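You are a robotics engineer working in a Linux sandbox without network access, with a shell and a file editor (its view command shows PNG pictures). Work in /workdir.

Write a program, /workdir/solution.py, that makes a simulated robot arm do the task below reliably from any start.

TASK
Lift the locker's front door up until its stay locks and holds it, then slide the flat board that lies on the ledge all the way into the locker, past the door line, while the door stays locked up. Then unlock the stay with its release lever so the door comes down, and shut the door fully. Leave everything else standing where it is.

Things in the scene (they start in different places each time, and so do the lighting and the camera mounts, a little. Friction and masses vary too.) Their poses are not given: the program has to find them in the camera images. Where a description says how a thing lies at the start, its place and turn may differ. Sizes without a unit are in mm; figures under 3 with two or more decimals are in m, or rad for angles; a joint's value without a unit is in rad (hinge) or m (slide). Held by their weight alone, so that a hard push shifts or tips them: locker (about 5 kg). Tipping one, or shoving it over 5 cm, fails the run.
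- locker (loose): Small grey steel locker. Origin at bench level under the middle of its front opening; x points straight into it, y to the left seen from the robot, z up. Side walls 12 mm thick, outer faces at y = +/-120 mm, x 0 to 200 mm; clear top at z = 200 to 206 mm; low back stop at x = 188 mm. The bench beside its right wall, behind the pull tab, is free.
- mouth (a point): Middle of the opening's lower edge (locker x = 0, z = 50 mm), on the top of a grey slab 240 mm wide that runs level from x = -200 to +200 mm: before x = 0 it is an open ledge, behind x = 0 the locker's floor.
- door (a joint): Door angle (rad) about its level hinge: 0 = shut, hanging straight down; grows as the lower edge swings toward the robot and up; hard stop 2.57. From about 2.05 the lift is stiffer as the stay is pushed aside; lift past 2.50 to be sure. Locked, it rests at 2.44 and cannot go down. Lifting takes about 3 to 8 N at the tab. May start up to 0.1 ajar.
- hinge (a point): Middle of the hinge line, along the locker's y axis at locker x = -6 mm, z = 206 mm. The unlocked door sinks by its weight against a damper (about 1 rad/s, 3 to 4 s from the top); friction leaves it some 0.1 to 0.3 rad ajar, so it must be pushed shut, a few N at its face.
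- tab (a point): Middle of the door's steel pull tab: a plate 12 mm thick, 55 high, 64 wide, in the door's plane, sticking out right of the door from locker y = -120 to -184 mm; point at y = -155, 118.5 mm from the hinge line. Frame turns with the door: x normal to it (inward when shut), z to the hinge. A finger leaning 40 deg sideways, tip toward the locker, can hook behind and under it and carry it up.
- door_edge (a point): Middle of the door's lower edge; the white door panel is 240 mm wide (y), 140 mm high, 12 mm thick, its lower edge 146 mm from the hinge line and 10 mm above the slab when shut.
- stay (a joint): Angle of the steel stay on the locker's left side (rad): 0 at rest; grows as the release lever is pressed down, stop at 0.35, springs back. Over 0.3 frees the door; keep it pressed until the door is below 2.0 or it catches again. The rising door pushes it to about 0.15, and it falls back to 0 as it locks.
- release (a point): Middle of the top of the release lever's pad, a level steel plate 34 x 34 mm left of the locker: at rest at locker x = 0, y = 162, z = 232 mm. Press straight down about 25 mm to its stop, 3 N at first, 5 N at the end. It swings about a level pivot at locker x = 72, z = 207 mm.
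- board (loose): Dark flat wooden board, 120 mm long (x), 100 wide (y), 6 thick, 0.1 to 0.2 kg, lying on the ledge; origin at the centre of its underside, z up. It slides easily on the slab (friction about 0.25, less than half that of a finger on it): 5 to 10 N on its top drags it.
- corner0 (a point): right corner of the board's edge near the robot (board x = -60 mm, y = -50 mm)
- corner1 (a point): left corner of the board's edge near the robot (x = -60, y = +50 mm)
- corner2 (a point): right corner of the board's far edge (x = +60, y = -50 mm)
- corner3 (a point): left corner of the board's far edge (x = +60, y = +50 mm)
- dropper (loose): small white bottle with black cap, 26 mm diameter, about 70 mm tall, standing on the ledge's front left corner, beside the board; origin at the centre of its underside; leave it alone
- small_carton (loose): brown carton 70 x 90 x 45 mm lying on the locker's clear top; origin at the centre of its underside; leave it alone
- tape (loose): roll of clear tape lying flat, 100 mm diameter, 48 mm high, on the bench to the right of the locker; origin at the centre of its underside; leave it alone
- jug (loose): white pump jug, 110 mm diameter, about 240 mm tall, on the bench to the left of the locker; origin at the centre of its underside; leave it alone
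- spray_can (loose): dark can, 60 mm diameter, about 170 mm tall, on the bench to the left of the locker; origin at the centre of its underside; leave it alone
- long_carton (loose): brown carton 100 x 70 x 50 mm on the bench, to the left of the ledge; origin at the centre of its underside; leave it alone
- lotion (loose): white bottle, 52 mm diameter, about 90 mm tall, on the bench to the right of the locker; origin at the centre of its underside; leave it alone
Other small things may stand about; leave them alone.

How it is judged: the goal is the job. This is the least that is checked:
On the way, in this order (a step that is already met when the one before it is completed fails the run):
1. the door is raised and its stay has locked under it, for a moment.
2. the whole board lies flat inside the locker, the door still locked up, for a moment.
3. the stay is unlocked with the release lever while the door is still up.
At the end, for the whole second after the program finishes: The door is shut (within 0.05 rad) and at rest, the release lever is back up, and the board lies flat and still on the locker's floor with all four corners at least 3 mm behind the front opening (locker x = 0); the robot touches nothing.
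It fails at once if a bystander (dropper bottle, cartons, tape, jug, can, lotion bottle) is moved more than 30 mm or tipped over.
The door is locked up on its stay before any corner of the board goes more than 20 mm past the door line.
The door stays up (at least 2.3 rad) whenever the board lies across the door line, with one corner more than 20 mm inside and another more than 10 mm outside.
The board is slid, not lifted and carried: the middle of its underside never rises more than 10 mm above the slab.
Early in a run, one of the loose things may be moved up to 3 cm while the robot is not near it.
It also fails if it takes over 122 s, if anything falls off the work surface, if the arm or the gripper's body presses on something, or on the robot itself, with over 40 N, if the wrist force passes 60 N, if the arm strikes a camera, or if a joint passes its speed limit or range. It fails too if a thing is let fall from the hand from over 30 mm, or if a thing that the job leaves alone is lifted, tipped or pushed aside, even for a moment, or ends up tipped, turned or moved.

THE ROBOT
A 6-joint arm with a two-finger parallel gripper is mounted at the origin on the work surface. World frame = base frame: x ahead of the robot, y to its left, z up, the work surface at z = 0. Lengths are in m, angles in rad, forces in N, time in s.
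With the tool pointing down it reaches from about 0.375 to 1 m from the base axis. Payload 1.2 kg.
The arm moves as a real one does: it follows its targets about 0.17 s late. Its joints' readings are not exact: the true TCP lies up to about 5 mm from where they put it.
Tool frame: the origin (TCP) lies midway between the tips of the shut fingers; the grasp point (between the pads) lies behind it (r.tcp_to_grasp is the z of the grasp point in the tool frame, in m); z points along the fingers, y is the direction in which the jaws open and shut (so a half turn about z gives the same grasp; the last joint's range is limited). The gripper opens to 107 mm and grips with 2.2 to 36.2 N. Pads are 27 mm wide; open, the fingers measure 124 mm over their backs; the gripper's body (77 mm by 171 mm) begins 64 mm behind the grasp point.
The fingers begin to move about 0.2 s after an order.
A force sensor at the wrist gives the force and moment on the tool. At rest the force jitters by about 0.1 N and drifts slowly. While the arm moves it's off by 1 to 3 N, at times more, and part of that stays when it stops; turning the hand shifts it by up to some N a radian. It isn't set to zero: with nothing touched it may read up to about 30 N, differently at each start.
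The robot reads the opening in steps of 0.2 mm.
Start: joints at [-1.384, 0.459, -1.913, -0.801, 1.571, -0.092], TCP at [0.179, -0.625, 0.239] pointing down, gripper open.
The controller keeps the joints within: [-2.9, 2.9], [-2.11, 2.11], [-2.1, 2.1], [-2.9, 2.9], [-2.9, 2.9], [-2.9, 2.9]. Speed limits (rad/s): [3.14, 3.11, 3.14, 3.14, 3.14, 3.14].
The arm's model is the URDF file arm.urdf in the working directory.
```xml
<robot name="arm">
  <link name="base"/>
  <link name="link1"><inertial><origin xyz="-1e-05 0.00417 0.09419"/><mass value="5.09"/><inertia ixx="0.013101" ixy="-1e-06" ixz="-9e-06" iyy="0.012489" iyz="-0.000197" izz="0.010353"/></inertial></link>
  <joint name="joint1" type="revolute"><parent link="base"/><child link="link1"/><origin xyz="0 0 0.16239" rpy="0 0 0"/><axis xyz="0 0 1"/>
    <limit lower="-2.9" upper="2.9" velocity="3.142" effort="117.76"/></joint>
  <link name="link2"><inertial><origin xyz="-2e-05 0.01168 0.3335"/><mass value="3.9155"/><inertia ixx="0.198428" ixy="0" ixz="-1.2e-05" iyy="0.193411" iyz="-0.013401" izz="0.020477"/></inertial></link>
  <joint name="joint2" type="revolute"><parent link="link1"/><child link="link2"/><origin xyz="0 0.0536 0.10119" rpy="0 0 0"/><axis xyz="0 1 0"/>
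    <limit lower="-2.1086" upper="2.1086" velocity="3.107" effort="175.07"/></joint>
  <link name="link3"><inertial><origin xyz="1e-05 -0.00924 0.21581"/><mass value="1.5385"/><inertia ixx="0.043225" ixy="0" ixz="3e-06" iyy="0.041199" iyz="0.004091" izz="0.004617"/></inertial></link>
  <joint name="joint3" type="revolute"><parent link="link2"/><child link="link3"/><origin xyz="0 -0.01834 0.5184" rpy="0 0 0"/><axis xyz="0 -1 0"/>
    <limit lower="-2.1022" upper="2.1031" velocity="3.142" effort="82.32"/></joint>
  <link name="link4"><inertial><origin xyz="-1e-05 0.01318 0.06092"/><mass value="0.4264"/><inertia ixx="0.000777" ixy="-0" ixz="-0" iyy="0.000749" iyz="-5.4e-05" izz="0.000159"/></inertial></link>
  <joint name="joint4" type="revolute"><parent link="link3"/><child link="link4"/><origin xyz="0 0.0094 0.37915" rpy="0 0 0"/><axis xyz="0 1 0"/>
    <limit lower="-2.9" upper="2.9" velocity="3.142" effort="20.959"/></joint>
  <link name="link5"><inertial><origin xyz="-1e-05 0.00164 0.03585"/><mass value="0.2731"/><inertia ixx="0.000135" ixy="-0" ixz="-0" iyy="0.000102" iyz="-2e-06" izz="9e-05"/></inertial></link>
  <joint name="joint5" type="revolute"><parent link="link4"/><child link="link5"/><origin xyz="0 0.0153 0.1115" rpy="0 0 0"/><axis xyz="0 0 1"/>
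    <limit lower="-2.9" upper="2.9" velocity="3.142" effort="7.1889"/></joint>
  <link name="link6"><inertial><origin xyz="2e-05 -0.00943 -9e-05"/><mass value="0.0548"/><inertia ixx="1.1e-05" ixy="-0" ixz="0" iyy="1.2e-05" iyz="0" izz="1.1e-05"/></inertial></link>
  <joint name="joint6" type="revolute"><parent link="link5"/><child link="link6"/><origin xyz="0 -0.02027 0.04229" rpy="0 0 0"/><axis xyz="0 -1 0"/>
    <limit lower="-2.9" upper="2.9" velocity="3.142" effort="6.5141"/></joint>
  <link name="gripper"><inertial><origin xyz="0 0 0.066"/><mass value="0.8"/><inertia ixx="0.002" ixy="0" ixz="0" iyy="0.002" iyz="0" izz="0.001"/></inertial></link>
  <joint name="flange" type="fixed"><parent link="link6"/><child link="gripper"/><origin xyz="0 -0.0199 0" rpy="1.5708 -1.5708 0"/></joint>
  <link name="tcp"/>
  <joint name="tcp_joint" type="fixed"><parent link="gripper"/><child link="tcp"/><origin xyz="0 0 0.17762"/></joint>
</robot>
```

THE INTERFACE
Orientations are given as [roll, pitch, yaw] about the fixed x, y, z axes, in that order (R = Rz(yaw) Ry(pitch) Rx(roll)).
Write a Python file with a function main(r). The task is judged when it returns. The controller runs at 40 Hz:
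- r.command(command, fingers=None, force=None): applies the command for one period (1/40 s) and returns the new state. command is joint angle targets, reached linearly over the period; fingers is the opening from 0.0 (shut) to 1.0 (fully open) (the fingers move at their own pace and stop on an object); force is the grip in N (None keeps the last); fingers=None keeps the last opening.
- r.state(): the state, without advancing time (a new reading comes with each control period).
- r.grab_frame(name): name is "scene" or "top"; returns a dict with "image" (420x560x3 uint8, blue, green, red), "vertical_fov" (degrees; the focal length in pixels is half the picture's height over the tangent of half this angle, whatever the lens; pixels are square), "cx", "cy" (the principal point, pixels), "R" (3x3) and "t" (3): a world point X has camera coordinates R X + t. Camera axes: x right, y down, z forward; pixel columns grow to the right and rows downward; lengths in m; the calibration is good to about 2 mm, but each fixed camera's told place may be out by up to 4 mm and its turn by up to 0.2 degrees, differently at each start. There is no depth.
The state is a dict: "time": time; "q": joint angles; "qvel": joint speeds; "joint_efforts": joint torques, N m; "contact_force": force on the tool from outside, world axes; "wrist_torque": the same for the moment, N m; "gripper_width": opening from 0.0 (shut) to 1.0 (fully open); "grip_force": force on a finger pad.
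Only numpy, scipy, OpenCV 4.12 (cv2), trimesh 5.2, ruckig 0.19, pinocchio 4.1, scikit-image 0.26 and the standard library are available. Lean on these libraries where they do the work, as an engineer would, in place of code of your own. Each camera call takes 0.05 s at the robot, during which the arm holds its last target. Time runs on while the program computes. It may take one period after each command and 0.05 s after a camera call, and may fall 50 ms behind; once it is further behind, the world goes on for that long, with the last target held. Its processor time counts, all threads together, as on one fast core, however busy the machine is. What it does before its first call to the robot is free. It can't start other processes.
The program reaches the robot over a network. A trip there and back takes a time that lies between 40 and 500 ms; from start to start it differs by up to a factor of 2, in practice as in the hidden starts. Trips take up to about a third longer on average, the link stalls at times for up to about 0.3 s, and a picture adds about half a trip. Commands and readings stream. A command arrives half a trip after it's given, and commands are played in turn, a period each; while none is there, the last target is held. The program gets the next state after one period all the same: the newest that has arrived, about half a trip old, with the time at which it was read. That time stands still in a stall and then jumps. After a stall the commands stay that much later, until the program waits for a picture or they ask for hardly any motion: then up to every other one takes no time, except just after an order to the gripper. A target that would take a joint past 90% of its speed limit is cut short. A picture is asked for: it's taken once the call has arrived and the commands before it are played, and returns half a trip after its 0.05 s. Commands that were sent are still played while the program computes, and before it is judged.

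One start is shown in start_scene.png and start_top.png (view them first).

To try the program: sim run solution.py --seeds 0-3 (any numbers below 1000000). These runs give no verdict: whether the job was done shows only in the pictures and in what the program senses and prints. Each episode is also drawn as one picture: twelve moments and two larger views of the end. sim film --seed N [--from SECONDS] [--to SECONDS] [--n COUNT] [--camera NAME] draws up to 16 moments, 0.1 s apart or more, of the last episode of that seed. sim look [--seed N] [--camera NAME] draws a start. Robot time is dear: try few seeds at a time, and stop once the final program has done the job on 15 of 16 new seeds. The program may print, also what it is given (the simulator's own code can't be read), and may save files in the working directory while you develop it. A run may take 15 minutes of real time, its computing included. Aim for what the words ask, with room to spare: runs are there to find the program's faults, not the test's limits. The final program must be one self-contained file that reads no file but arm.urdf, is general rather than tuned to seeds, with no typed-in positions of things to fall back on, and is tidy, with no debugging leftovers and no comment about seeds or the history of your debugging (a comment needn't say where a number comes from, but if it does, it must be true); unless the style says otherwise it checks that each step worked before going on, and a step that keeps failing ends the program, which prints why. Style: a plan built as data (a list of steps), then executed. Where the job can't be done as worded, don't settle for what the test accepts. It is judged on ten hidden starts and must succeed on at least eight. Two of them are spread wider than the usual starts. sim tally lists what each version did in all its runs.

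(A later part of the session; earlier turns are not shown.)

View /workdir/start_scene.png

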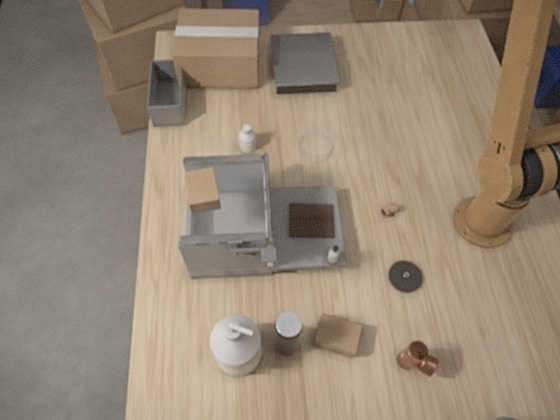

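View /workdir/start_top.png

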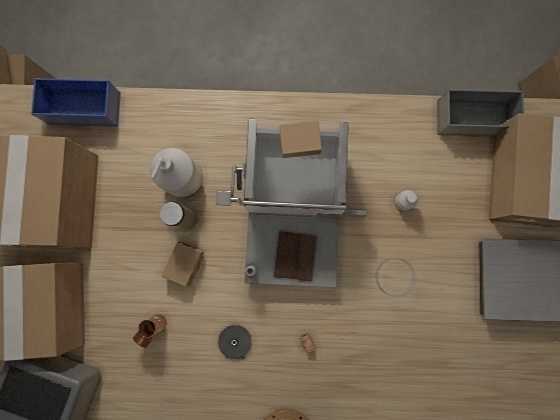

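```bash
cd /workdir; python3 - <<'E'
s=open('solution.py').read()
def rep(a,b):
    global s
    assert a in s,a
    s=s.replace(a,b)
rep('''    "far right": ((-0.600, -1.0, 0.0), (0.400, -0.400, 0.120)),\n''','')
rep('''0.242)),
}
''','''0.242)),
}
# The same for the stores at the right end of the bench, in the world frame.
WORLD_KEEP_OUT_BOXES = (((0.3, -2.0, 0.0), (2.0, -0.500, 0.100)), ((0.580, -2.0, 0.0), (2.0, -0.560, 0.195)))
''')
rep('''        centres = unplace(self.centres(joints), locker).astype(np.float32)
''','''        world = self.centres(joints)
        centres = unplace(world, locker).astype(np.float32)
''')
rep('''        least = np.full(len(joints), np.inf)
''','''        in_world = np.ascontiguousarray(world.transpose(2, 0, 1), np.float32)
        least = np.min([box_distance(in_world, box) - RADII for box in WORLD_KEEP_OUT_BOXES], axis=(0, 2))
''')
rep("(-12, 92, 4)","(-12, 100, 4)")
rep("attitudes((40, 70, 2.5), (45, 120, 5))","attitudes((35, 70, 2.5), (45, 120, 5))")
rep("abs(self.scene.door - DOOR_LOCKED) > 0.06","not self.scene.door_is_up")
rep("abs(self.scene.door - DOOR_LOCKED) < 0.03","self.scene.door_is_up")
rep('''    def look(self):''','''    @property
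    def door_is_up(self):
        return abs(self.door - DOOR_LOCKED) < 0.08

    def look(self):''')
rep("max() > 0.025:","max() > 0.02:")
rep("MIN_DEPTH = 0.007","MIN_DEPTH = 0.008")
rep("(0.08, OVERLAP), (-0.12","(0.1, OVERLAP), (-0.12")
rep("(0.011, 0.009, 5.0)","(0.011, 0.010, 5.0)")
open('dev/sol_dbg.py','w').write(s)
s=''.join(l for l in s.splitlines(True) if '#DBG' not in l)
open('solution.py','w').write(s)
E
C=1 OMP_NUM_THREADS=1 python3 dev/dry.py 18 | cut -c1-230; awk 'length>120{print FILENAME": "FNR": "length}' solution.py; sed -n 1,215p solution.py
```

```bash
cd /workdir; sed -n '215,$p' solution.py | head -330
```

```bash
cd /workdir; sed -n '545,$p' solution.py
```

```text
[ 0.575 -0.22  -0.3  ] [-0.11 -0.01  0.  ] T=80 cpu=3.6 v=1.8 a=15 zmax=0.52 19/1 25/1 26/-1[72 44][-30. -28.] 19/-1[76  4][ 38. -61.] 19/-1 23/1 26/1 UP155 CL30 [' 19 mm']
[ 0.575 -0.22   0.   ] [-0.11 -0.01  0.  ] T=82 cpu=2.8 v=1.8 a=18 zmax=0.55 5/1 25/1 34/-1[62 32][-30. -28.] 21/-1[76  4][ 38. -61.] 21/-1 23/1 25/1 UP170 CL21 [' 19 mm']
[ 0.575 -0.22   0.3  ] [-0.11 -0.01  0.  ] T=82 cpu=2.7 v=1.8 a=16 zmax=0.52 4/1 25/1 29/-1[58 16][ -2. -44.] 22/-1[74  8][ 39. -41.] 22/-1 21/-1 19/1 UP181 CL15 [' 19 mm']
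[ 0.575 -0.15  -0.3  ] [-0.11 -0.01  0.  ] T=84 cpu=4.7 v=1.8 a=15 zmax=0.49 24/1 25/1 27/-1[72 44][-14. -44.] 13/-1[78 16][ 38. -51.] 13/-1 23/1 25/-1 UP130 CL64 [' 19 mm']
[ 0.575 -0.15   0.   ] [-0.11 -0.01  0.  ] T=80 cpu=3.0 v=1.8 a=16 zmax=0.53 24/1 25/1 30/-1[64 36][-30. -28.] 21/-1[76  0][ 38. -61.] 21/-1 23/1 26/1 UP160 CL27 [' 19 mm']
[ 0.575 -0.15   0.3  ] [-0.11 -0.01  0.  ] T=82 cpu=2.8 v=1.8 a=15 zmax=0.50 21/1 24/1 30/-1[62 20][ -2. -44.] 21/-1[76  8][ 39. -41.] 21/-1 21/-1 26/1 UP174 CL26 [' 19 mm']
[ 0.575  0.2   -0.3  ] [-0.11 -0.01  0.  ] T=37 cpu=15.2 v=1.8 a=17 zmax=0.37 18/-1 25/-1 9/-1[72 60][ -4. -54.] -4/-1[76 84][ 66. -61.] -4/-1[76 84][ 66. -61.] -4/-1[76 84][ 66. -61.] UP83 CL121 ['Try 1 of 3 to slide the board al
[0.575 0.2   0.   ] [-0.11 -0.01  0.  ] T=84 cpu=5.5 v=1.8 a=16 zmax=0.52 20/1 20/1 20/-1[76 60][-31. -36.] 5/-1[80 36][ 35. -61.] 5/-1 23/1 26/-1 UP113 CL108 [' 21 mm']
[0.575 0.2   0.3  ] [-0.11 -0.01  0.  ] T=84 cpu=4.7 v=1.8 a=15 zmax=0.51 24/1 25/1 27/-1[72 48][-31. -36.] 17/-1[78 16][ 38. -51.] 18/-1 23/1 25/-1 UP139 CL108 [' 19 mm']
[ 0.665 -0.22  -0.3  ] [-0.11 -0.01  0.  ] T=80 cpu=3.4 v=1.8 a=20 zmax=0.46 12/1 25/1 31/-1[68 12][-30. -28.] 19/-1[76  0][ 38. -51.] 19/-1 23/1 25/1 UP224 CL27 [' 19 mm']
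[ 0.665 -0.22   0.   ] [-0.11 -0.01  0.  ] T=83 cpu=3.0 v=1.8 a=19 zmax=0.50 6/1 25/1 30/-1[64 36][-30. -28.] 21/-1[76  0][ 38. -61.] 21/-1 23/1 20/1 UP186 CL15 [' 19 mm']
[ 0.665 -0.22   0.3  ] [-0.11 -0.01  0.  ] T=82 cpu=3.1 v=1.8 a=18 zmax=0.46 2/1 26/1 33/-1[64 16][-15. -32.] 21/-1[76  4][ 40. -41.] 21/-1 23/1 15/1 UP201 CL8 [' 23 mm']
[ 0.665 -0.15  -0.3  ] [-0.11 -0.01  0.  ] T=80 cpu=3.5 v=1.8 a=17 zmax=0.56 24/1 25/1 31/-1[68 12][-30. -28.] 19/-1[76  0][ 38. -51.] 19/-1 23/1 26/1 UP200 CL32 [' 19 mm']
[ 0.665 -0.15   0.   ] [-0.11 -0.01  0.  ] T=81 cpu=3.2 v=1.8 a=18 zmax=0.58 21/1 25/1 28/-1[68 40][-30. -28.] 20/-1[76  0][ 38. -61.] 20/-1 23/1 26/1 UP184 CL25 [' 19 mm']
[ 0.665 -0.15   0.3  ] [-0.11 -0.01  0.  ] T=82 cpu=2.7 v=1.8 a=19 zmax=0.52 21/1 24/1 36/-1[60 28][-30. -28.] 20/-1[76  4][ 38. -51.] 21/-1 23/1 26/1 UP194 CL26 [' 19 mm']
[ 0.665  0.2   -0.3  ] [-0.11 -0.01  0.  ] T=81 cpu=5.8 v=1.8 a=17 zmax=0.66 18/-1 26/-1 24/-1[74  8][-31. -36.] 8/-1[80  8][ 26. -31.] 8/-1 23/1 26/-1 UP131 CL113 [' 10 mm']
[0.665 0.2   0.   ] [-0.11 -0.01  0.  ] T=82 cpu=3.3 v=1.8 a=15 zmax=0.43 24/1 24/1 30/-1[70 20][-31. -36.] 16/-1[78  8][ 38. -51.] 16/-1 23/1 24/-1 UP190 CL111 [' 19 mm']
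[0.665 0.2   0.3  ] [-0.11 -0.01  0.  ] T=80 cpu=2.9 v=1.8 a=19 zmax=0.45 24/1 25/1 31/-1[68 12][-30. -28.] 19/-1[76  0][ 38. -51.] 19/-1 23/1 26/1 UP220 CL105 [' 19 mm']
solution.py: 517: 121
solution.py: 531: 122
solution.py: 901: 122
"""Open a locker, slide the board in, release the door and shut it.

The job is the list PLAN at the end of the file. Every step has an action and a check.
Geometry is in the locker's frame (x into it, y left, z up) unless a name says "world";
the locker, the board and the door are found by fitting their outlines to both cameras.
"""
from collections import deque
from dataclasses import dataclass, replace
from itertools import product
from typing import Callable

import cv2
import numpy as np
import pinocchio as pin
from ruckig import InputParameter, Ruckig, Trajectory
from scipy.interpolate import BPoly, PchipInterpolator
from scipy.ndimage import gaussian_filter1d, map_coordinates
from scipy.optimize import minimize
from scipy.spatial.transform import Rotation

PERIOD = 1 / 40
CAMERAS = ("top", "scene")

# ------------------------------------------------------------------ the things

SLAB_TOP, BOARD_TOP, LOCKER_TOP = 0.050, 0.056, 0.206
HALF_WIDTH, INNER_HALF_WIDTH, DEPTH = 0.120, 0.108, 0.200
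BOARD_HALF = np.array([0.060, 0.050])
HINGE = np.array([-0.006, 0.0, 0.206])
DOOR_HALF_THICKNESS, TAB_END, TAB_RADIUS = 0.006, -0.184, 0.1185
DOOR_LOCKED, DOOR_LIFTED = 2.44, 2.535
PAD, PAD_HALF, PAD_TRAVEL = np.array([0.0, 0.162, 0.232]), 0.017, 0.025

# Boxes are (lowest corner, highest corner). The door's are in the door's frame.
DOOR_BOXES = {
    "panel": ((-0.006, -0.120, -0.146), (0.006, 0.120, 0.006)),
    "tab": ((-0.006, -0.184, -0.146), (0.006, -0.120, -0.091)),
}
DOOR_FACE = ((-0.006, -0.120, -0.146), (-0.006, 0.120, -0.006))
LOCKER_BOXES = {
    "slab": ((-0.200, -0.120, 0.0), (0.200, 0.120, 0.046)),  # a little low: its height is felt, not guessed
    "right wall": ((0.0, -0.120, 0.0), (0.200, -0.108, 0.206)),
    "left wall": ((0.0, 0.108, 0.0), (0.200, 0.120, 0.206)),
    "top": ((-0.012, -0.120, 0.200), (0.200, 0.120, 0.212)),
    "lever": ((-0.025, 0.120, 0.170), (0.085, 0.180, 0.215)),
    "pad": ((-0.017, 0.145, 0.200), (0.017, 0.179, 0.232)),
}
# Room left to the bystanders, wherever in it they stand.
KEEP_OUT_BOXES = {
    "bench": ((-2.0, -2.0, -1.0), (2.0, 2.0, 0.0)),
    "dropper": ((-0.200, 0.075, 0.0), (-0.140, 0.125, 0.122)),
    "small carton": ((0.070, -0.120, 0.200), (0.220, 0.120, 0.252)),
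    "tape": ((-0.600, -1.0, 0.0), (0.0, -0.190, 0.050)),
    "lotion": ((-0.030, -1.0, 0.0), (0.400, -0.245, 0.092)),
    "can and long carton": ((-0.400, 0.220, 0.0), (0.0, 1.0, 0.172)),
    "jug": ((-0.020, 0.220, 0.0), (0.400, 1.0, 0.242)),
}
# The same for the stores at the right end of the bench, in the world frame.
WORLD_KEEP_OUT_BOXES = (((0.3, -2.0, 0.0), (2.0, -0.500, 0.100)), ((0.580, -2.0, 0.0), (2.0, -0.560, 0.195)))


class StepFailed(Exception):
    """Raised, with the reason, by an action or a check."""


def turn(yaw):
    c, s = np.cos(yaw), np.sin(yaw)
    return np.array([[c, -s, 0.0], [s, c, 0.0], [0.0, 0.0, 1.0]])


def place(points, pose):
    """Points of a level frame standing at pose (x, y, yaw), in its parent frame."""
    return np.asarray(points) @ turn(pose[2]).T + [pose[0], pose[1], 0.0]


def unplace(points, pose):
    return (points - np.array([pose[0], pose[1], 0.0])) @ turn(pose[2])


def door_axes(angle):
    """The door's x (inward) and z (toward the hinge) axes at this angle."""
    c, s = np.cos(angle), np.sin(angle)
    return np.stack([c, 0 * c, -s], -1), np.stack([s, 0 * c, c], -1)


def box_corners(box):
    return np.array(list(product(*zip(*box))))


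def door_corners(box, angle):
    inward, up = door_axes(angle)
    return HINGE + box_corners(box) @ np.array([inward, [0.0, 1.0, 0.0], up])


def board_corners(board):
    return place([(*(BOARD_HALF * signs), BOARD_TOP) for signs in product((-1, 1), repeat=2)], board)


def box_distance(points, box):
    low, high = np.array(box, np.float32)
    x, y, z = (np.maximum(low[i] - points[i], points[i] - high[i]) for i in range(3))
    outside = np.sqrt(np.maximum(x, 0) ** 2 + np.maximum(y, 0) ** 2 + np.maximum(z, 0) ** 2)
    return outside + np.minimum(np.maximum(np.maximum(x, y), z), 0)


# ------------------------------------------------------------------ the arm's model

JOINT_LIMITS = np.array([2.9, 2.1, 2.1, 2.9, 2.9, 2.9])
FINGERTIP = np.array([(x, y, 0.0) for x in (-0.0135, 0.0135) for y in (-0.006, 0.006)])


def spheres(xs, ys, zs, radius):
    return np.array([(*point, radius) for point in product(xs, ys, zs)])


# Spheres (x, y, z, radius) that cover the shut hand and the links near it, by frame.
FINGERS = spheres((-0.0135, 0.0135), (-0.007, 0.007), (0.0, -0.025, -0.05, -0.075), 0.0)
HAND = np.vstack([
    spheres((-0.023, 0.023), np.linspace(-0.0855, 0.0855, 7), (-0.084,), 0.0),
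    spheres((-0.023, 0.023), (-0.0855, 0.0855), (-0.114, -0.144, -0.174), 0.0),
    spheres((0.0,), np.linspace(-0.063, 0.063, 5), (-0.107, -0.152), 0.023),
    spheres((-0.037,), (-0.015, 0.015), (-0.092,), 0.018),  # the camera on the hand
    spheres((0.0,), (0.0,), (-0.19, -0.215, -0.24), 0.026),
])
ARM_SPHERES = {
    "tcp": np.vstack([FINGERS, HAND]),
    "link4": np.vstack([spheres((0.0,), (0.015,), np.linspace(0.02, 0.14, 6), 0.026),
                        spheres((0.0,), np.linspace(-0.075, 0.015, 6), (0.0,), 0.030)]),
    "link3": np.vstack([spheres((0.0,), (-0.012,), (0.0, 0.05, 0.1, 0.15, 0.2, 0.24, 0.27, 0.3, 0.33, 0.355), 0.026),
                        spheres((0.0,), (-0.06,), (0.355,), 0.026)]),
}
RADII = np.vstack(list(ARM_SPHERES.values()))[:, 3].astype(np.float32)


class Kinematics:
    def __init__(self):
        self.model = pin.buildModelFromUrdf("arm.urdf")
        self.data = self.model.createData()
        self.frames = [self.model.getFrameId(name) for name in ARM_SPHERES]
        offsets = np.array([placement.translation for placement in self.model.jointPlacements[1:]])
        self.shoulder = offsets[0, 2] + offsets[1, 2]
        self.upper_arm, self.forearm = offsets[2, 2], offsets[3, 2]
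        self.wrist = offsets[4, 2] + offsets[5, 2]
        self.sideways = offsets[:5, 1].sum()
        home = self.poses(np.zeros((1, 6)))[0, 0]
        self.hand = self.sideways - home[1, 3]
        self.home_rotation = home[:3, :3]

    def poses(self, joints):
        """World poses (n, frame, 4, 4) of the frames of ARM_SPHERES."""
        poses = []
        for q in joints:
            pin.forwardKinematics(self.model, self.data, q)
            poses.append([pin.updateFramePlacement(self.model, self.data, f).homogeneous for f in self.frames])
        return np.array(poses)

    def tcp(self, joints):
        return self.poses(np.atleast_2d(joints))[:, 0, :3, 3]

    def centres(self, joints):
        """World centres (n, sphere, 3) of the arm's spheres."""
        poses = self.poses(joints)
        return np.concatenate([local[:, :3] @ poses[:, i, :3, :3].transpose(0, 2, 1) + poses[:, i, None, :3, 3]
                               for i, local in enumerate(ARM_SPHERES.values())], axis=1)

    def inverse(self, position, rotation, flip):
        """Elbow-up joints for n world poses, NaN out of reach; flip = -1 folds the wrist back."""
        def dot(a, b):
            return (a * b).sum(-1)

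        axis = rotation[:, :, 2]
        centre = position - self.hand * axis
        with np.errstate(invalid="ignore"):
            q1 = np.arctan2(centre[:, 1], centre[:, 0]) - np.arcsin(self.sideways / np.hypot(*centre[:, :2].T))
            ahead = np.stack([np.cos(q1), np.sin(q1), 0 * q1], -1)
            left = np.stack([-np.sin(q1), np.cos(q1), 0 * q1], -1)
            link4 = flip * np.cross(axis, left)
            link4 /= np.linalg.norm(link4, axis=1, keepdims=True)
            joint4 = centre - self.wrist * link4
            reach, height = dot(joint4, ahead), joint4[:, 2] - self.shoulder
            bend = np.arccos((reach**2 + height**2 - self.upper_arm**2 - self.forearm**2)
                             / (2 * self.upper_arm * self.forearm))
        q2 = np.arctan2(reach, height) - np.arctan2(self.forearm * np.sin(bend),
                                                    self.upper_arm + self.forearm * np.cos(bend))
        q4 = (np.arctan2(dot(link4, ahead), link4[:, 2]) - q2 - bend + np.pi) % (2 * np.pi) - np.pi
        q5 = np.arctan2(dot(axis, np.cross(left, link4)), -dot(axis, left))
        z6 = rotation @ self.home_rotation[2]
        q6 = np.arctan2(dot(np.cross(link4, z6), axis), dot(link4, z6))
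        return np.stack([q1, q2, -bend, q4, q5, q6], -1)

    def clearance(self, joints, locker, door, touching=()):
        """Least distance from the arm to anything, itself included; the fingers may touch the named boxes."""
        world = self.centres(joints)
        centres = unplace(world, locker).astype(np.float32)
        inward, up = (np.float32(axis).reshape(-1, 1, 3) for axis in door_axes(np.asarray(door)))
        from_hinge = centres - np.float32(HINGE)
        in_locker = np.ascontiguousarray(centres.transpose(2, 0, 1))
        in_door = (from_hinge * inward).sum(-1), in_locker[1], (from_hinge * up).sum(-1)
        in_world = np.ascontiguousarray(world.transpose(2, 0, 1), np.float32)
        least = np.min([box_distance(in_world, box) - RADII for box in WORLD_KEEP_OUT_BOXES], axis=(0, 2))
        for name, box in {**DOOR_BOXES, **LOCKER_BOXES, **KEEP_OUT_BOXES}.items():
            distance = box_distance(in_door if name in DOOR_BOXES else in_locker, box) - RADII
            least = np.minimum(least, distance[:, len(FINGERS) * (name in touching):].min(1))
        hand, forearm = slice(len(ARM_SPHERES["tcp"])), slice(-len(ARM_SPHERES["link3"]), None)
        apart = np.sqrt(sum((axis[:, hand, None] - axis[:, None, forearm]) ** 2 for axis in in_locker))
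        return np.minimum(least, (apart - RADII[hand, None] - RADII[forearm]).min((1, 2)))


# ------------------------------------------------------------------ routes of the fingertip

def hand_rotation(attitude):
    """Rotations for rows of (tilt from straight down, azimuth), with the jaws level and the hand's camera up."""
    tilt, azimuth = attitude.T
    return Rotation.from_euler("ZY", np.stack([azimuth, np.pi - tilt], -1)).as_matrix()
```

```text


def tip_at_point(stations, rotation):
    """TCP for stations (door angle, x, y, z) that give the place of the fingertip's lowest edge."""
    return stations[:, 1:] - FINGERTIP[:, 0].max() * rotation[:, :, 0]


def tip_at_tab(stations, rotation):
    """TCP for stations (door angle, side, gap, radius, overlap) beside the tab.

    The fingers reach `overlap` past the tab's free end, `radius` from the hinge line, and stay
    `gap` off its inner (side = 1) or outer (side = -1) face.
    """
    angle, side, gap, radius, overlap = stations.T
    inward, up = door_axes(angle)
    normal = side[:, None] * inward
    axis = rotation[:, :, 2]
    tip = FINGERTIP @ rotation.transpose(0, 2, 1)
    past_end = np.maximum(overlap, 0.0)[:, None] + tip[:, :, 1]
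    at_end = tip - axis[:, None] * (past_end / axis[:, 1:2])[:, :, None]
    corners = np.concatenate([tip, at_end], axis=1)
    depth = (corners * normal[:, None]).sum(-1)
    contact_height = np.average((corners * up[:, None]).sum(-1), axis=1, weights=np.exp(-depth / 0.004))
    position = (HINGE + (DOOR_HALF_THICKNESS + gap - depth.min(1))[:, None] * normal
                - (radius + contact_height)[:, None] * up)
    position[:, 1] = TAB_END + overlap
    return position


def attitudes(tilts, azimuths):
    """A grid of hand attitudes from two (first, last, step) ranges in degrees."""
    return np.radians(list(product(*(np.arange(a, b + step / 2, step) for a, b, step in (tilts, azimuths)))))


@dataclass
class Manoeuvre:
    """How the hand may be held for one kind of work."""
    locate: Callable           # turns stations into TCP positions
    grid: np.ndarray           # the attitudes to choose from
    touching: tuple            # the boxes that the fingers work on
    flips: tuple = (1, -1)     # the wrist postures to choose from
    turn_cost: tuple = (2, 2)  # of changing tilt and azimuth between stations, per rad squared


HOOK = Manoeuvre(tip_at_tab, attitudes((35, 70, 2.5), (45, 120, 5)), ("tab",))
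DRAG = Manoeuvre(tip_at_point, attitudes((44, 80, 2), (-12, 100, 4)), ("slab",), (-1,), (20, 6))
PRESS = Manoeuvre(tip_at_point, attitudes((15, 40, 5), (-130, -40, 10)), ("pad", "lever"), turn_cost=(50, 50))
SHUT = Manoeuvre(tip_at_tab, attitudes((40, 60, 5), (45, 120, 5)), ("tab",), turn_cost=(50, 50))
MAX_TURN = 0.19  # between stations


class Route:
    """A fingertip path through stations, with the hand's attitude chosen for the most room on the way.

    A place on the route is a station's index, or a fraction between two.
    `start` is the attitude at the first station, if that is fixed.
    """

    def __init__(self, kinematics, locker, manoeuvre, stations, start=None):
        self.kinematics, self.manoeuvre = kinematics, manoeuvre
        stations = np.array(stations, float)
        index = np.arange(len(stations))
        options = [(*self._search(locker, stations, flip, start), flip) for flip in manoeuvre.flips]
        self.cost, chosen, self.flip = min(options, key=lambda option: option[0])
        self.last = index[-1]
        self.stations, self.attitude = PchipInterpolator(index, stations), PchipInterpolator(index, chosen)

    def _solve(self, locker, stations, attitude, flip, lift=0.0):
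        rotation = hand_rotation(attitude)
        position = place(self.manoeuvre.locate(stations, rotation), locker)
        position[:, 2] += lift
        return self.kinematics.inverse(position, turn(locker[2]) @ rotation, flip)

    def _cost(self, locker, station, flip):
        """What it costs to be at a station in each attitude: closeness to things, limits and singularities."""
        grid = self.manoeuvre.grid
        joints = self._solve(locker, np.tile(station, (len(grid), 1)), grid, flip)
        slack = np.min([*(JOINT_LIMITS - np.abs(joints)).T, np.abs(np.sin(joints[:, 4])) - 0.25,
                        -joints[:, 2] - 0.4], axis=0)
        usable = slack > 0.012
        cost = np.full(len(grid), np.inf)
        if usable.any():
            room = self.kinematics.clearance(joints[usable], locker, station[0], self.manoeuvre.touching)
            cost[usable] = 10 * np.exp(-room / 0.006) + np.exp(-slack[usable] / 0.025)
        return cost

    def _search(self, locker, stations, flip, start):
        """The least cost of the route and the attitudes that give it, by dynamic programming."""
        grid = self.manoeuvre.grid
        move = grid[:, None] - grid[None]
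        move_cost = np.where(np.abs(move).max(-1) < MAX_TURN, move**2 @ self.manoeuvre.turn_cost, np.inf)
        if start is None:
            total = self._cost(locker, stations[0], flip)
        else:
            total = np.full(len(grid), np.inf)
            total[np.linalg.norm(grid - start, axis=1).argmin()] = 0.0
        came_from = []
        for station in stations[1:]:
            arrivals = total[:, None] + move_cost
            came_from.append(arrivals.argmin(0))
            total = arrivals.min(0) + self._cost(locker, station, flip)
        picks = [total.argmin()]
        for previous in reversed(came_from):
            picks.append(previous[picks[-1]])
        chosen = grid[picks[::-1]]
        if start is not None:
            chosen[0] = start
        chosen[1:-1] = (chosen[:-2] + 2 * chosen[1:-1] + chosen[2:]) / 4
        return total.min(), chosen

    def joints(self, locker, at, lift=0.0):
        at, lift = np.broadcast_arrays(np.atleast_1d(at), lift)
        return self._solve(locker, self.stations(at), self.attitude(at), self.flip, lift)

    def room(self, locker):
        """Least clearance along the whole route; -inf if the arm can't follow it."""
        at = np.linspace(0, self.last, 3 * self.last + 1)
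        joints = self.joints(locker, at)
        if not (np.isfinite(self.cost) and (np.abs(joints) < JOINT_LIMITS).all()):
            return -np.inf
        return self.kinematics.clearance(joints, locker, self.stations(at)[:, 0], self.manoeuvre.touching).min()


def free_path(kinematics, start, goal, locker, door):
    """The shortest of a few joint-space arcs that stays clear of everything, as a function of 0..1."""
    at = np.linspace(0, 1, 50)
    ends = kinematics.clearance(np.array([start, goal]), locker, door) - 0.005
    needed = np.minimum(0.035, np.minimum(ends[0] + 0.04 * at, ends[1] + 0.04 * at[::-1]))
    for rise, swing in sorted(product((0.0, 0.2, 0.4, 0.7, 1.0), (0.0, 0.2, 0.5)), key=sum):
        away = np.array([-swing, -rise, 0, 0, 0, 0])
        path = BPoly(np.array([start, start + away, start + away, goal + away, goal + away, goal])[:, None], [0, 1])
        joints = path(at)
        if (kinematics.clearance(joints, locker, door) >= needed).all() and kinematics.tcp(joints)[:, 2].max() < 0.9:
            return path
    raise StepFailed("no clear way to the next place")


# ------------------------------------------------------------------ moving the arm

JOINT_SPEED = np.array([1.0, 1.0, 1.0, 1.8, 1.8, 1.8])
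BUMP_FORCE = 25.0


class Arm:
    def __init__(self, robot, kinematics):
        self.robot, self.kinematics = robot, kinematics
        self.state = robot.state()
        self.target = np.array(self.state["q"])
        self.forces = deque([self.state["contact_force"]], maxlen=3)

    @property
    def force(self):
        return np.mean(self.forces, axis=0)

    def command(self, joints):
        if not (np.abs(joints) <= JOINT_LIMITS).all():
            raise StepFailed("the place is out of the arm's reach")
        self.target = joints
        self.state = self.robot.command(joints, fingers=0.0, force=30.0)
        self.forces.append(self.state["contact_force"])

    def hold(self, seconds):
        for _ in range(round(seconds / PERIOD)):
            self.command(self.target)

    def settle(self):
        """Wait until the readings have caught up with the last target."""
        for _ in range(round(1.2 / PERIOD)):
            self.command(self.target)
            if np.abs(self.state["q"] - self.target).max() < 0.004 and np.abs(self.state["qvel"]).max() < 0.01:
                break
        self.hold(0.075)

    def schedule(self, path, start, end, speed):
        """Places on a path, one per period, for a smooth move with the TCP no faster than `speed`."""
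        joint_speed = np.minimum(JOINT_SPEED, speed / 0.1)
        at = np.linspace(start, end, 100)
        joints = path(at)
        if not (np.abs(joints) <= JOINT_LIMITS).all():
            raise StepFailed("the place is out of the arm's reach")
        seconds = np.maximum((np.abs(np.diff(joints, axis=0)) / joint_speed).max(1),
                             np.linalg.norm(np.diff(self.kinematics.tcp(joints), axis=0), axis=1) / speed)
        seconds = np.concatenate([[0.0], np.cumsum(seconds + 1e-6)])
        request, profile = InputParameter(1), Trajectory(1)
        request.current_position, request.target_position = [0.0], [seconds[-1]]
        request.max_velocity, request.max_acceleration, request.max_jerk = [1.0], [3.0], [20.0]
        Ruckig(1).calculate(request, profile)
        ticks = np.linspace(0, profile.duration, int(profile.duration / PERIOD) + 2)[1:]
        places = np.interp([profile.at_time(tick)[0][0] for tick in ticks], seconds, at)
        return gaussian_filter1d(np.pad(places, 3, constant_values=(start, end)), 1.0, radius=3, mode="nearest")

    def follow(self, path, start, end, speed, until=None):
        """Move along a path. If `until()` turns true, go back to where the arm then was and return that place."""
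        places = self.schedule(path, start, end, speed)
        joints = path(places)
        offset, unloaded = self.target - path(np.array([start]))[0], self.force
        joints = joints + np.linspace(1, 0, len(joints))[:, None] * offset
        if until:
            joints = np.vstack([joints, np.tile(joints[-1], (round(0.6 / PERIOD), 1))])
        for k, q in enumerate(joints):
            self.command(q)
            bumped = np.linalg.norm(self.force - unloaded) > BUMP_FORCE
            if bumped or (until and until()):
                reached = np.linalg.norm(joints[:k + 1] - self.state["q"], axis=1).argmin()
                for back in np.linspace(k, reached, 4 if until else 16):
                    self.command(joints[round(back)])
                if bumped:
                    raise StepFailed("the arm ran into something")
                return places[min(reached, len(places) - 1)]
        return None

    def feels(self, direction, newtons):
        """A test for `follow`: has the force along a world direction grown by this much from now?"""
        before = self.force
        return lambda: (self.force - before) @ direction > newtons


# ------------------------------------------------------------------ seeing

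def outline(edges, spacing):
    """Points and outward normals along edges given as (from, to, normal)."""
    points, normals = [], []
    for a, b, normal in edges:
        count = max(2, int(np.linalg.norm(np.subtract(a, b)) / spacing))
        points.append(np.linspace(a, b, count + 2)[1:-1])
        normals.append(np.tile(normal, (count, 1)))
    return np.vstack(points), np.vstack(normals)


def rectangle(centre, half_x, half_y):
    x, y, z = centre
    return [edge for s in (-1, 1) for edge in (
        ((x + s * half_x, y - half_y, z), (x + s * half_x, y + half_y, z), (s, 0, 0)),
        ((x - half_x, y + s * half_y, z), (x + half_x, y + s * half_y, z), (0, s, 0)))]


LOCKER_OUTLINE = outline(
    [((-DEPTH, -HALF_WIDTH, SLAB_TOP), (-DEPTH, HALF_WIDTH, SLAB_TOP), (-1, 0, 0))]
    + [edge for s in (-1, 1) for edge in (
        ((-DEPTH, s * HALF_WIDTH, SLAB_TOP), (-0.03, s * HALF_WIDTH, SLAB_TOP), (0, s, 0)),
        ((0.01, s * HALF_WIDTH, LOCKER_TOP), (DEPTH, s * HALF_WIDTH, LOCKER_TOP), (0, s, 0)),
        ((DEPTH, s * HALF_WIDTH, LOCKER_TOP), (DEPTH, s * INNER_HALF_WIDTH, LOCKER_TOP), (1, 0, 0)))]
    + rectangle(PAD, PAD_HALF, PAD_HALF), 0.006)
BOARD_OUTLINE = outline(rectangle((0, 0, BOARD_TOP), *BOARD_HALF), 0.004)
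MIN_LOCKER_MATCH, MIN_BOARD_MATCH = 0.7, 0.12


class View:
    """One picture. Its warmth (red over blue) tells grey steel from wood, in light or shadow."""

    def __init__(self, frame):
        image = frame["image"]
        self.R, self.t = np.array(frame["R"]), np.array(frame["t"])
        self.focal = image.shape[0] / 2 / np.tan(np.radians(frame["vertical_fov"]) / 2)
        self.centre = np.array([frame["cx"], frame["cy"]])
        log = np.log(cv2.GaussianBlur(image.astype(np.float32), (0, 0), 0.7) + 4)
        self.warmth, self.brightness = log[..., 2] - log[..., 0], log.mean(2)
        self.visible = np.ones(image.shape[:2], np.uint8)

    def register(self, seen, true):
        """Correct the camera's pose so that a thing seen at one level pose appears at the other."""
        self.t = self.t + self.R @ place(unplace(np.zeros(3), true), seen)
        self.R = self.R @ turn(seen[2] - true[2])

    def pixels(self, world):
        camera = world @ self.R.T + self.t
        return self.focal * camera[..., :2] / camera[..., 2:] + self.centre

    def silhouette(self, world):
        return cv2.convexHull(self.pixels(world).astype(np.float32))[:, 0]

    def hide_box(self, corners):
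        hull = np.round(self.silhouette(corners)).astype(np.int32)
        cv2.fillConvexPoly(self.visible, hull, 0)
        cv2.polylines(self.visible, [hull], True, 0, 3)

    def hide_cardboard(self, corners):
        """Hide what is much warmer than the steel around it within a box's silhouette."""
        zone = np.zeros_like(self.visible)
        cv2.fillConvexPoly(zone, np.round(self.silhouette(corners)).astype(np.int32), 1)
        zone &= self.warmth > np.percentile(self.warmth[zone > 0], 5) + 0.33
        self.visible[cv2.dilate(zone, np.ones((7, 7), np.uint8)) > 0] = 0

    def hide_arm(self, kinematics, joints):
        centres = kinematics.centres(joints[None])[0]
        hand = len(ARM_SPHERES["tcp"])
        self.hide_box(centres[:len(FINGERS)])
        self.hide_box(centres[len(FINGERS):hand][RADII[len(FINGERS):hand] == 0])
        scale = self.focal / (centres @ self.R.T + self.t)[:, 2]
        for pixel, radius in zip(np.round(self.pixels(centres)), scale * (RADII + 0.008)):
            cv2.circle(self.visible, (int(pixel[0]), int(pixel[1])), int(radius), 0, -1)

    @staticmethod
    def read(image, pixels, order=1):
        return map_coordinates(image, [pixels[..., 1], pixels[..., 0]], order=order, mode="nearest")

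    def edge_contrast(self, points, offsets):
        """How much warmer it is on the side that `offsets` point to, where the edge isn't hidden.

        The scale is compressed so that faint edges, seen through the clear top, still count.
        """
        ahead, behind = (self.read(self.warmth, self.pixels(points + side)) for side in (offsets, -offsets))
        return np.arcsinh(np.clip(ahead - behind, -0.03, 0.25) / 0.025) * self.read(self.visible, self.pixels(points), 0)


def outline_match(views, shape, sign, pose, width, shifts=np.zeros(3)):
    """Mean edge contrast of an outline at a world pose, for each of the world `shifts`."""
    points, normals = shape
    points, offsets = place(points, pose) + shifts[..., None, :], sign * width * normals @ turn(pose[2]).T
    return np.mean([view.edge_contrast(points, offsets).mean(-1) for view in views], axis=0)


def search_outline(views, shape, sign, around, spans, spacing):
    """The best of a grid of world poses within `spans` (x, y, yaw) of a pose, then refined."""
    size = np.linalg.norm(shape[0][:, :2], axis=1).mean()
    steps = np.array([spacing, spacing, spacing / size])
    xs, ys, yaws = (step * np.arange(-np.ceil(span / step), np.ceil(span / step) + 1) for span, step in zip(spans, steps))
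    shifts = np.array(list(product(xs, ys, [0.0])))
    sparse = shape[0][::3], shape[1][::3]
    scores = np.array([outline_match(views, sparse, sign, around + [0, 0, yaw], spacing, shifts) for yaw in yaws])
    best_yaw, best_shift = np.unravel_index(scores.argmax(), scores.shape)
    pose = around + shifts[best_shift] + [0, 0, yaws[best_yaw]]
    for width in (0.006, 0.003):
        simplex = pose + np.vstack([np.zeros(3), np.diag(steps * width / spacing)])
        fit = minimize(lambda p: -outline_match(views, shape, sign, p, width), pose, method="Nelder-Mead",
                       options={"initial_simplex": simplex, "xatol": 3e-4, "fatol": 1e-2})
        pose = fit.x
    return pose, -fit.fun
```

```text
def door_match(view, locker, angle):
    """Edge strength along the outlines of the door's panel, outer face and tab at this angle."""
    total = 0.0
    for box in (*DOOR_BOXES.values(), DOOR_FACE):
        hull = view.silhouette(place(door_corners(box, angle), locker))
        sides = np.roll(hull, -1, axis=0) - hull
        lengths = np.linalg.norm(sides, axis=1)
        normals = np.repeat(sides[:, ::-1] * [1, -1] / lengths[:, None], 24, axis=0)
        points = (hull[:, None] + np.linspace(0.04, 0.96, 24)[:, None] * sides[:, None]).reshape(-1, 2)
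        warmth, brightness = (view.read(image, points + normals) - view.read(image, points - normals)
                              for image in (view.warmth, view.brightness))
        strength = np.sqrt(np.hypot(2 * warmth, brightness)) - 0.28  # about nil where there is only noise
        total += (strength * view.read(view.visible, points, 0)) @ np.repeat(lengths / 24, 24)
    return total


class Scene:
    """What the cameras have found: the locker's world pose, the board's pose in it, and the door's angle."""

    def __init__(self, robot, arm):
        self.robot, self.arm = robot, arm
        self.locker = self.board = None
        self.door = 0.0
        self.registration, self.views = {}, []

    @property
    def door_is_up(self):
        return abs(self.door - DOOR_LOCKED) < 0.08

    def look(self):
        self.views = [View(self.robot.grab_frame(name)) for name in CAMERAS]
        for name, view in zip(CAMERAS, self.views):
            view.hide_arm(self.arm.kinematics, self.arm.target)
            if name in self.registration:
                view.register(*self.registration[name])

    def survey(self):
        """Search the bench within reach for the locker, and make the two cameras agree on it."""
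        self.registration = {}
        self.look()
        rough, _ = search_outline(self.views[:1], LOCKER_OUTLINE, 1, np.array([0.7, 0.0, 0.0]), (0.3, 0.4, 0.7), 0.016)
        fits = [search_outline([view], LOCKER_OUTLINE, 1, rough, (0.012, 0.012, 0.0), 0.006) for view in self.views]
        (top, top_match), (side, side_match) = fits
        if min(top_match, side_match) < MIN_LOCKER_MATCH or np.abs(top - side)[:2].max() > 0.02:
            raise StepFailed("the cameras don't agree on where the locker is")
        self.locker = top + [0.45, 0.45, 0.2] * (side - top)
        for name, view, (seen, _) in zip(CAMERAS, self.views, fits):
            self.registration[name] = seen, self.locker
            view.register(seen, self.locker)
        self.find_door(0.0, 0.3)
        self.find_board([(-DEPTH / 2, 0.0, 0.0)], (0.06, 0.09, 0.7))

    def update(self, span=0.008):
        """Take new pictures, and find the locker within `span` of where it was."""
        self.look()
        locker, match = search_outline(self.views, LOCKER_OUTLINE, 1, self.locker, (span, span, 3 * span), 0.008)
        if match < MIN_LOCKER_MATCH:
            raise StepFailed("lost sight of the locker")
        self.locker = locker

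    def find_door(self, low, high):
        def best(angles):
            return angles[np.argmax([sum(door_match(view, self.locker, a) for view in self.views) for a in angles])]

        self.door = best(best(np.arange(low, high + 0.01, 0.02)) + np.arange(-0.02, 0.021, 0.004))

    def find_board(self, guesses, spans):
        """Find the board within `spans` of any of the guessed poses."""
        hiding = [door_corners(box, self.door) for box in DOOR_BOXES.values()]
        hiding += [box_corners(LOCKER_BOXES[name]) for name in ("left wall", "pad")]
        for view in self.views:
            view.hide_cardboard(place(box_corners(KEEP_OUT_BOXES["small carton"]), self.locker))
            for corners in hiding:
                view.hide_box(place(corners, self.locker))
        guesses = [np.append(place([x, y, 0.0], self.locker)[:2], yaw + self.locker[2]) for x, y, yaw in guesses]
        fits = [search_outline(self.views, BOARD_OUTLINE, -1, guess, spans, 0.008) for guess in guesses]
        world, match = max(fits, key=lambda fit: fit[1])
        if match < MIN_BOARD_MATCH:
            raise StepFailed("can't see the board")
        self.board = np.append(unplace(np.append(world[:2], 0.0), self.locker)[:2], world[2] - self.locker[2])


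# ------------------------------------------------------------------ the job

FAST, BRISK, LIFTING, GENTLE, CREEP = 0.6, 0.1, 0.055, 0.028, 0.004  # TCP speeds
UP = np.array([0.0, 0.0, 1.0])
OVERLAP = 0.030       # of the fingers with the tab
HOVER = 0.010         # of the fingertip over the board
DRAG_FORCE = 7.0
FORCE_GAIN = 0.0002   # m/s of the fingertip's height per N of error
BOARD_SWING = 180.0   # the board's turn in rad, per m dragged and per m that the fingertip is off its middle
BOARD_TWIST = 0.33    # the share of the hand's turn that the board follows
GRIP_DOUBT = 0.007    # of where across the board the fingertip really presses
MIN_DEPTH = 0.008     # of the board's rearmost corner behind the door line
STAGING_POINT = np.array([-0.190, -0.130, 0.110])


def line(a, b, spacing):
    """Points from just after a to b."""
    return np.linspace(a, b, max(1, int(np.ceil(np.linalg.norm(np.subtract(b, a)) / spacing))) + 1)[1:]


def drag_path(start, end, sideways_within):
    """Points from start to end, with the sideways part done within the first stretch."""
    points = np.vstack([start, line(start, end, 0.009)])
    done = np.linspace(0, 1, len(points)) * max(1.0, abs(end[0] - start[0]) / sideways_within)
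    points[:, 1] = end[1] + (start[1] - end[1]) * np.maximum(1 - done, 0.0) ** 2
    return points


def simulate_drag(board, grip, path, hand_turn):
    """The board's likely yaw after a drag and its two extremes, and by how much it may catch on the wall.

    It swings round the fingertip like a caster and partly turns with the hand. Once its far right
    corner is inside, the right wall guides that corner; before, the wall's front edge could stop it.
    """
    yaw = np.full(3, board[2])
    grip_x, grip_y = grip[0], grip[1] + np.array([0.0, -GRIP_DOUBT, GRIP_DOUBT])
    to_corner = BOARD_HALF * [1, -1] - grip[:2]
    length, bearing = np.linalg.norm(to_corner), np.arctan2(to_corner[1], to_corner[0])
    inside = path[0, 0] + length * np.cos(bearing + yaw) > 0
    catch = 0.0
    for tip, (dx, dy, _) in zip(path[1:], np.diff(path, axis=0)):
        x, y = grip_x * np.cos(yaw) - grip_y * np.sin(yaw), grip_x * np.sin(yaw) + grip_y * np.cos(yaw)
        yaw = yaw + BOARD_SWING * (x * dy - y * dx) + BOARD_TWIST * hand_turn / (len(path) - 1)
        at_wall = np.arcsin(np.clip((-INNER_HALF_WIDTH - tip[1]) / length, -1, 1)) - bearing
        entering = ~inside & (tip[0] + length * np.cos(bearing + yaw) > 0)
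        catch = np.max(length * (at_wall - yaw) + 0.005, initial=catch, where=entering)
        inside |= entering
        yaw = np.where(inside, np.maximum(yaw, at_wall), yaw)
    return yaw, catch


@dataclass
class Drag:
    """One way to drag the board."""
    grip: tuple           # the point of the board, in its own frame, that the fingertip presses on
    depth: float          # the least x of the rearmost corner afterwards
    wall_gap: float       # between the right wall and the board, if that ends up square
    penalty: float = 0.0

    def plan(self, board, hand_turn):
        """The cost (before the arm's own), the fingertip's path and the board's likely pose after it."""
        grip = np.array([*self.grip, BOARD_TOP])
        from_grip = board_corners(np.zeros(3)) - grip
        lane = self.wall_gap - INNER_HALF_WIDTH - from_grip[:, 1].min()
        to_door_line = -board_corners(board)[:, 0].max()
        sideways_within = np.clip(to_door_line, 0.025, 0.06) if to_door_line > -0.01 else 0.06
        yaws = np.zeros(3)
        for _ in range(3):
            rear = min((from_grip @ turn(yaw).T)[:, 0].min() for yaw in yaws)
            path = drag_path(place(grip, board), (self.depth - rear, lane, BOARD_TOP), sideways_within)
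            yaws, catch = simulate_drag(board, grip, path, hand_turn)
        goal = np.append((path[-1] - turn(yaws[0]) @ grip)[:2], yaws[0])
        return self.penalty + 30 * np.mean(yaws**2) + 1000 * catch, path, goal


# The board goes in along the right wall, where the wrist has the most room: first half way, to be looked at again.
DRAGS_IN = [Drag((x, y), -0.068, gap) for x in (-0.032, -0.016, 0.0)
            for y in (0.0, -0.02, -0.01, 0.008, 0.016, 0.024, 0.032) for gap in (0.014, 0.026)]
# The rest, by the rear edge; less depth and a press nearer the edge are for when the arm lacks room.
DRAGS_HOME = [Drag((inset - BOARD_HALF[0], y), depth, 0.007, penalty)
              for inset, depth, penalty in ((0.016, 0.019, 0.0), (0.014, 0.013, 1.5), (0.011, 0.010, 5.0))
              for y in (0.0, -0.02, -0.01, 0.01, 0.02, 0.03)]


@dataclass
class Stroke:
    """One drag of the board: the route reaches it at station `press` and should leave it at the pose `goal`."""
    route: Route
    press: int
    goal: np.ndarray


class Job:
    """The actions and checks that the plan is made of."""

    def __init__(self, robot, kinematics):
        self.kinematics = kinematics
        self.arm = Arm(robot, kinematics)
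        self.scene = Scene(robot, self.arm)
        self.under_door = False
        self.height_error = 0.0  # how much higher than expected the board was felt
        self.board_guesses = []

    def route(self, manoeuvre, stations, start=None):
        return self.passable(Route(self.kinematics, self.scene.locker, manoeuvre, stations, start))

    def passable(self, route):
        if route.room(self.scene.locker) < -0.004:  # the spheres are a few mm larger than the arm
            raise StepFailed("the arm has no room for this")
        return route

    def go_to(self, route, lift=0.0):
        goal = route.joints(self.scene.locker, 0, lift)[0]
        path = free_path(self.kinematics, self.arm.target, goal, self.scene.locker, self.scene.door)
        self.arm.follow(path, 0, 1, FAST)

    def follow(self, route, start, end, speed, lift=0.0, until=None):
        return self.arm.follow(lambda at: route.joints(self.scene.locker, at, lift), start, end, speed, until)

    def move_vertically(self, route, at, start, end, speed, until=None):
        return self.arm.follow(lambda lift: route.joints(self.scene.locker, at, lift), start, end, speed, until)

    def feels(self, direction, newtons):
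        return self.arm.feels(turn(self.scene.locker[2]) @ direction, newtons)

    def fingertip(self):
        """Where the fingertip is, less its hover, and the hand's attitude."""
        pose = self.kinematics.poses([self.arm.target])[0, 0]
        tip = unplace(pose[:3, 3] + FINGERTIP[:, 0].max() * pose[:3, 0], self.scene.locker)
        x, y, z = pose[:3, 2] @ turn(self.scene.locker[2])
        return tip - (self.height_error + HOVER) * UP, np.array([np.arccos(-z), np.arctan2(y, x)])

    def survey(self):
        self.scene.survey()

    # -- the door goes up

    def lift_door(self):
        scene = self.scene
        angles = np.linspace(0.0, 2.7, 19)
        entry = [(0.0, 1, 0.018, radius, OVERLAP) for radius in (-0.02, 0.04, 0.098)]
        stations = entry + [(a, 1, 0.0, np.interp(a, (0.0, 0.9), (0.098, TAB_RADIUS)), OVERLAP) for a in angles]

        def at(angle):
            return len(entry) + np.interp(angle, angles, np.arange(len(angles)))

        route, planned_for = self.route(HOOK, stations), scene.locker
        self.go_to(route)
        scene.update(span=0.035)
        if np.abs(scene.locker - planned_for)[:2].max() > 0.005:
            route = self.route(HOOK, stations)
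            self.go_to(route)
        self.follow(route, 0, len(entry) - 1, BRISK)
        nearly = DOOR_LIFTED - 0.06
        self.follow(route, len(entry) - 1, at(nearly), LIFTING)
        self.arm.settle()
        scene.look()
        scene.find_door(2.2, 2.6)
        top = at(nearly + np.clip(DOOR_LIFTED - scene.door, 0.0, 0.15))
        top = self.follow(route, at(nearly), top, 2 * CREEP, until=self.feels(door_axes(DOOR_LIFTED)[0], 5.0)) or top
        below = at(2.3)
        self.follow(route, top, below, LIFTING)
        way_out = [(DOOR_LOCKED, 1, 0.018, TAB_RADIUS, overlap) for overlap in (OVERLAP, -0.005, -0.04)]
        way_out = self.route(replace(HOOK, flips=(route.flip,)), way_out, route.attitude(below))
        self.follow(way_out, 0, way_out.last, BRISK)

    def check_door_locked(self):
        self.scene.update()
        self.scene.find_door(0.0, 2.6)
        if not self.scene.door_is_up:
            self.wait_for_door()
            raise StepFailed("the door isn't resting on its stay")

    def wait_for_door(self):
        """Give a sinking door the time to come to rest."""
        for _ in range(3):
            self.arm.hold(0.6)
            self.scene.update()
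            self.scene.find_door(0.0, 2.6)
            if self.scene.door < 0.4 or self.scene.door_is_up:
                return

    # -- the board goes in

    def find_board_again(self):
        self.scene.update()
        self.scene.find_board([self.scene.board], (0.035, 0.035, 0.3))

    def stroke(self, path, goal):
        """Plan the way to a drag's path and along it."""
        if self.under_door:
            here, attitude = self.fingertip()
            approach = [here, *line(here, path[0], 0.01)[:-1]]
        else:
            attitude = None
            approach = [STAGING_POINT, *line(STAGING_POINT, path[0] + 0.02 * UP, 0.025)]
        stations = [(DOOR_LOCKED, *point) for point in (*approach, *path)]
        return Stroke(Route(self.kinematics, self.scene.locker, DRAG, stations, attitude), len(approach), goal)

    def best_stroke(self, drags):
        """The stroke that suits board and arm best; a trial with the first drag shows how the hand will turn."""
        trial = self.stroke(*drags[0].plan(self.scene.board, hand_turn=0.0)[1:])
        before, after = trial.route.attitude([trial.press, trial.route.last])[:, 1]
        plans = sorted((drag.plan(self.scene.board, after - before) for drag in drags), key=lambda plan: plan[0])
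        best, least = trial, np.inf
        for cost, path, goal in plans[:len(DRAGS_HOME)]:
            if cost + 0.6 * min(trial.route.cost, 3.0) > least:
                break
            stroke = self.stroke(path, goal)
            if cost + stroke.route.cost < least:
                best, least = stroke, cost + stroke.route.cost
        return best

    def drag_board(self, stroke):
        arm, scene, route = self.arm, self.scene, self.passable(stroke.route)
        hover = self.height_error + HOVER
        near = hover - 0.005 * self.under_door
        if not self.under_door:
            self.go_to(route, hover)
            self.under_door = True
        self.follow(route, 0, stroke.press, BRISK, hover)
        self.move_vertically(route, stroke.press, hover, near, GENTLE)
        arm.settle()
        unloaded = arm.force
        lowest = self.height_error - 1.2 * HOVER
        lift = self.move_vertically(route, stroke.press, near, lowest, CREEP, self.feels(UP, 2.5))
        if lift is None:
            self.move_vertically(route, stroke.press, lowest, hover, GENTLE)
            raise StepFailed("the fingers didn't feel the board")
        self.height_error = lift
        places = arm.schedule(lambda at: route.joints(scene.locker, at), stroke.press, route.last, GENTLE)
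        for at in np.pad(places, (round(0.7 / PERIOD), round(0.2 / PERIOD)), mode="edge"):
            force = arm.force - unloaded
            lift += PERIOD * FORCE_GAIN * (force[2] - DRAG_FORCE)
            arm.command(route.joints(scene.locker, at, lift)[0])
            if np.linalg.norm(force[:2]) > 12.0 or force[2] > BUMP_FORCE:
                print("The board is stuck: cutting the stroke short.")
                break
        self.move_vertically(route, at, lift, self.height_error + HOVER, LIFTING)
        self.board_guesses = [stroke.goal, (stroke.goal + scene.board) / 2, scene.board]
        scene.board = stroke.goal

    def draw_board_in(self):
        self.drag_board(self.best_stroke(DRAGS_IN))

    def slide_board_home(self):
        self.drag_board(self.best_stroke(DRAGS_HOME))

    def check_board_depth(self, least):
        self.scene.update()
        self.scene.find_board(self.board_guesses or [self.scene.board], (0.03, 0.03, 0.5))
        self.board_guesses = []
        depth = board_corners(self.scene.board)[:, 0].min()
        if depth < least:
            raise StepFailed(f"the board's rearmost corner is only at x = {1000 * depth:.0f} mm")

    def check_board_drawn_in(self):
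        self.check_board_depth(-0.09)

    def check_board_inside(self):
        self.check_board_depth(MIN_DEPTH)

    def back_out(self):
        here, attitude = self.fingertip()
        outside = np.array([-0.08, min(here[1], -0.06), here[2]])
        points = [here, *line(here, outside, 0.01), *line(outside, STAGING_POINT, 0.02)]
        route = self.route(DRAG, [(DOOR_LOCKED, *point) for point in points], attitude)
        self.follow(route, 0, route.last, BRISK, self.height_error + HOVER)
        self.under_door = False

    # -- the door comes down

    def release_door(self):
        # The pad swings toward the robot as it goes down, and the fingertip goes with it.
        steps = [(0.003, 0.06), (0.003, 0.011), (0.003, 0.0), (-0.002, 0.010 - PAD_TRAVEL), (-0.007, -0.010 - PAD_TRAVEL)]
        route = self.route(PRESS, [(DOOR_LOCKED, *(PAD + (x, 0.003, z))) for x, z in steps])
        self.go_to(route)
        self.follow(route, 0, 1, BRISK)
        self.arm.settle()
        at_stop = self.feels(UP, 10.0)
        self.follow(route, 1, 3, GENTLE)
        bottom = self.follow(route, 3, 4, CREEP, until=at_stop) or 4
        self.arm.hold(1.5)
        self.follow(route, bottom, 0, BRISK)

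    def check_door_down(self):
        self.wait_for_door()
        if self.scene.door > 0.4:
            raise StepFailed(f"the door is still at {self.scene.door:.2f} rad")

    def shut_door(self):
        ajar = max(self.scene.door, 0.0) + 0.2
        steps = [(ajar, -0.04), (ajar, OVERLAP), (ajar - 0.06, OVERLAP), (0.1, OVERLAP), (-0.12, OVERLAP)]
        route = self.route(SHUT, [(angle, -1, 0.0, TAB_RADIUS - 0.01, overlap) for angle, overlap in steps])
        self.go_to(route)
        self.follow(route, 0, 1, BRISK)
        self.arm.settle()
        at_stop = self.feels([-1.0, 0.0, 0.0], 5.5)
        self.follow(route, 1, 3, GENTLE)
        shut = self.follow(route, 3, 4, CREEP, until=at_stop) or 4
        self.follow(route, shut, 0, BRISK)

    def check_door_shut(self):
        self.scene.update()
        self.scene.find_door(-0.06, 0.5)
        if self.scene.door > 0.035:
            raise StepFailed(f"the door is {self.scene.door:.2f} rad ajar")


@dataclass
class Step:
    name: str
    action: Callable
    check: Callable = None  # None where the action is its own check
    tries: int = 2


PLAN = [
    Step("find the locker, its door and the board", Job.survey),
    Step("lift the door onto its stay", Job.lift_door, Job.check_door_locked),
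    Step("find the board again", Job.find_board_again),
    Step("draw the board into the opening", Job.draw_board_in, Job.check_board_drawn_in),
    Step("slide the board all the way in", Job.slide_board_home, Job.check_board_inside, tries=3),
    Step("take the hand out from under the door", Job.back_out),
    Step("press the release lever", Job.release_door, Job.check_door_down),
    Step("push the door shut", Job.shut_door, Job.check_door_shut),
    Step("confirm that the board is inside", Job.check_board_inside),
]
KINEMATICS = Kinematics()


def run_step(step, job):
    for attempt in range(1, step.tries + 1):
        try:
            step.action(job)
            if step.check:
                step.check(job)
            return True
        except StepFailed as failure:
            print(f"Try {attempt} of {step.tries} to {step.name} failed: {failure}.")
    return False


def main(r):
    job = Job(r, KINEMATICS)
    for step in PLAN:
        if not run_step(step, job):
            print(f"Stopped: could not {step.name}.")
            return
        print(f"{r.state()['time']:5.1f} s  done: {step.name}")
    depth = board_corners(job.scene.board)[:, 0].min()
    print(f"Finished: door at {job.scene.door:.3f} rad, board {1000 * depth:.0f} mm behind the door line.")
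```

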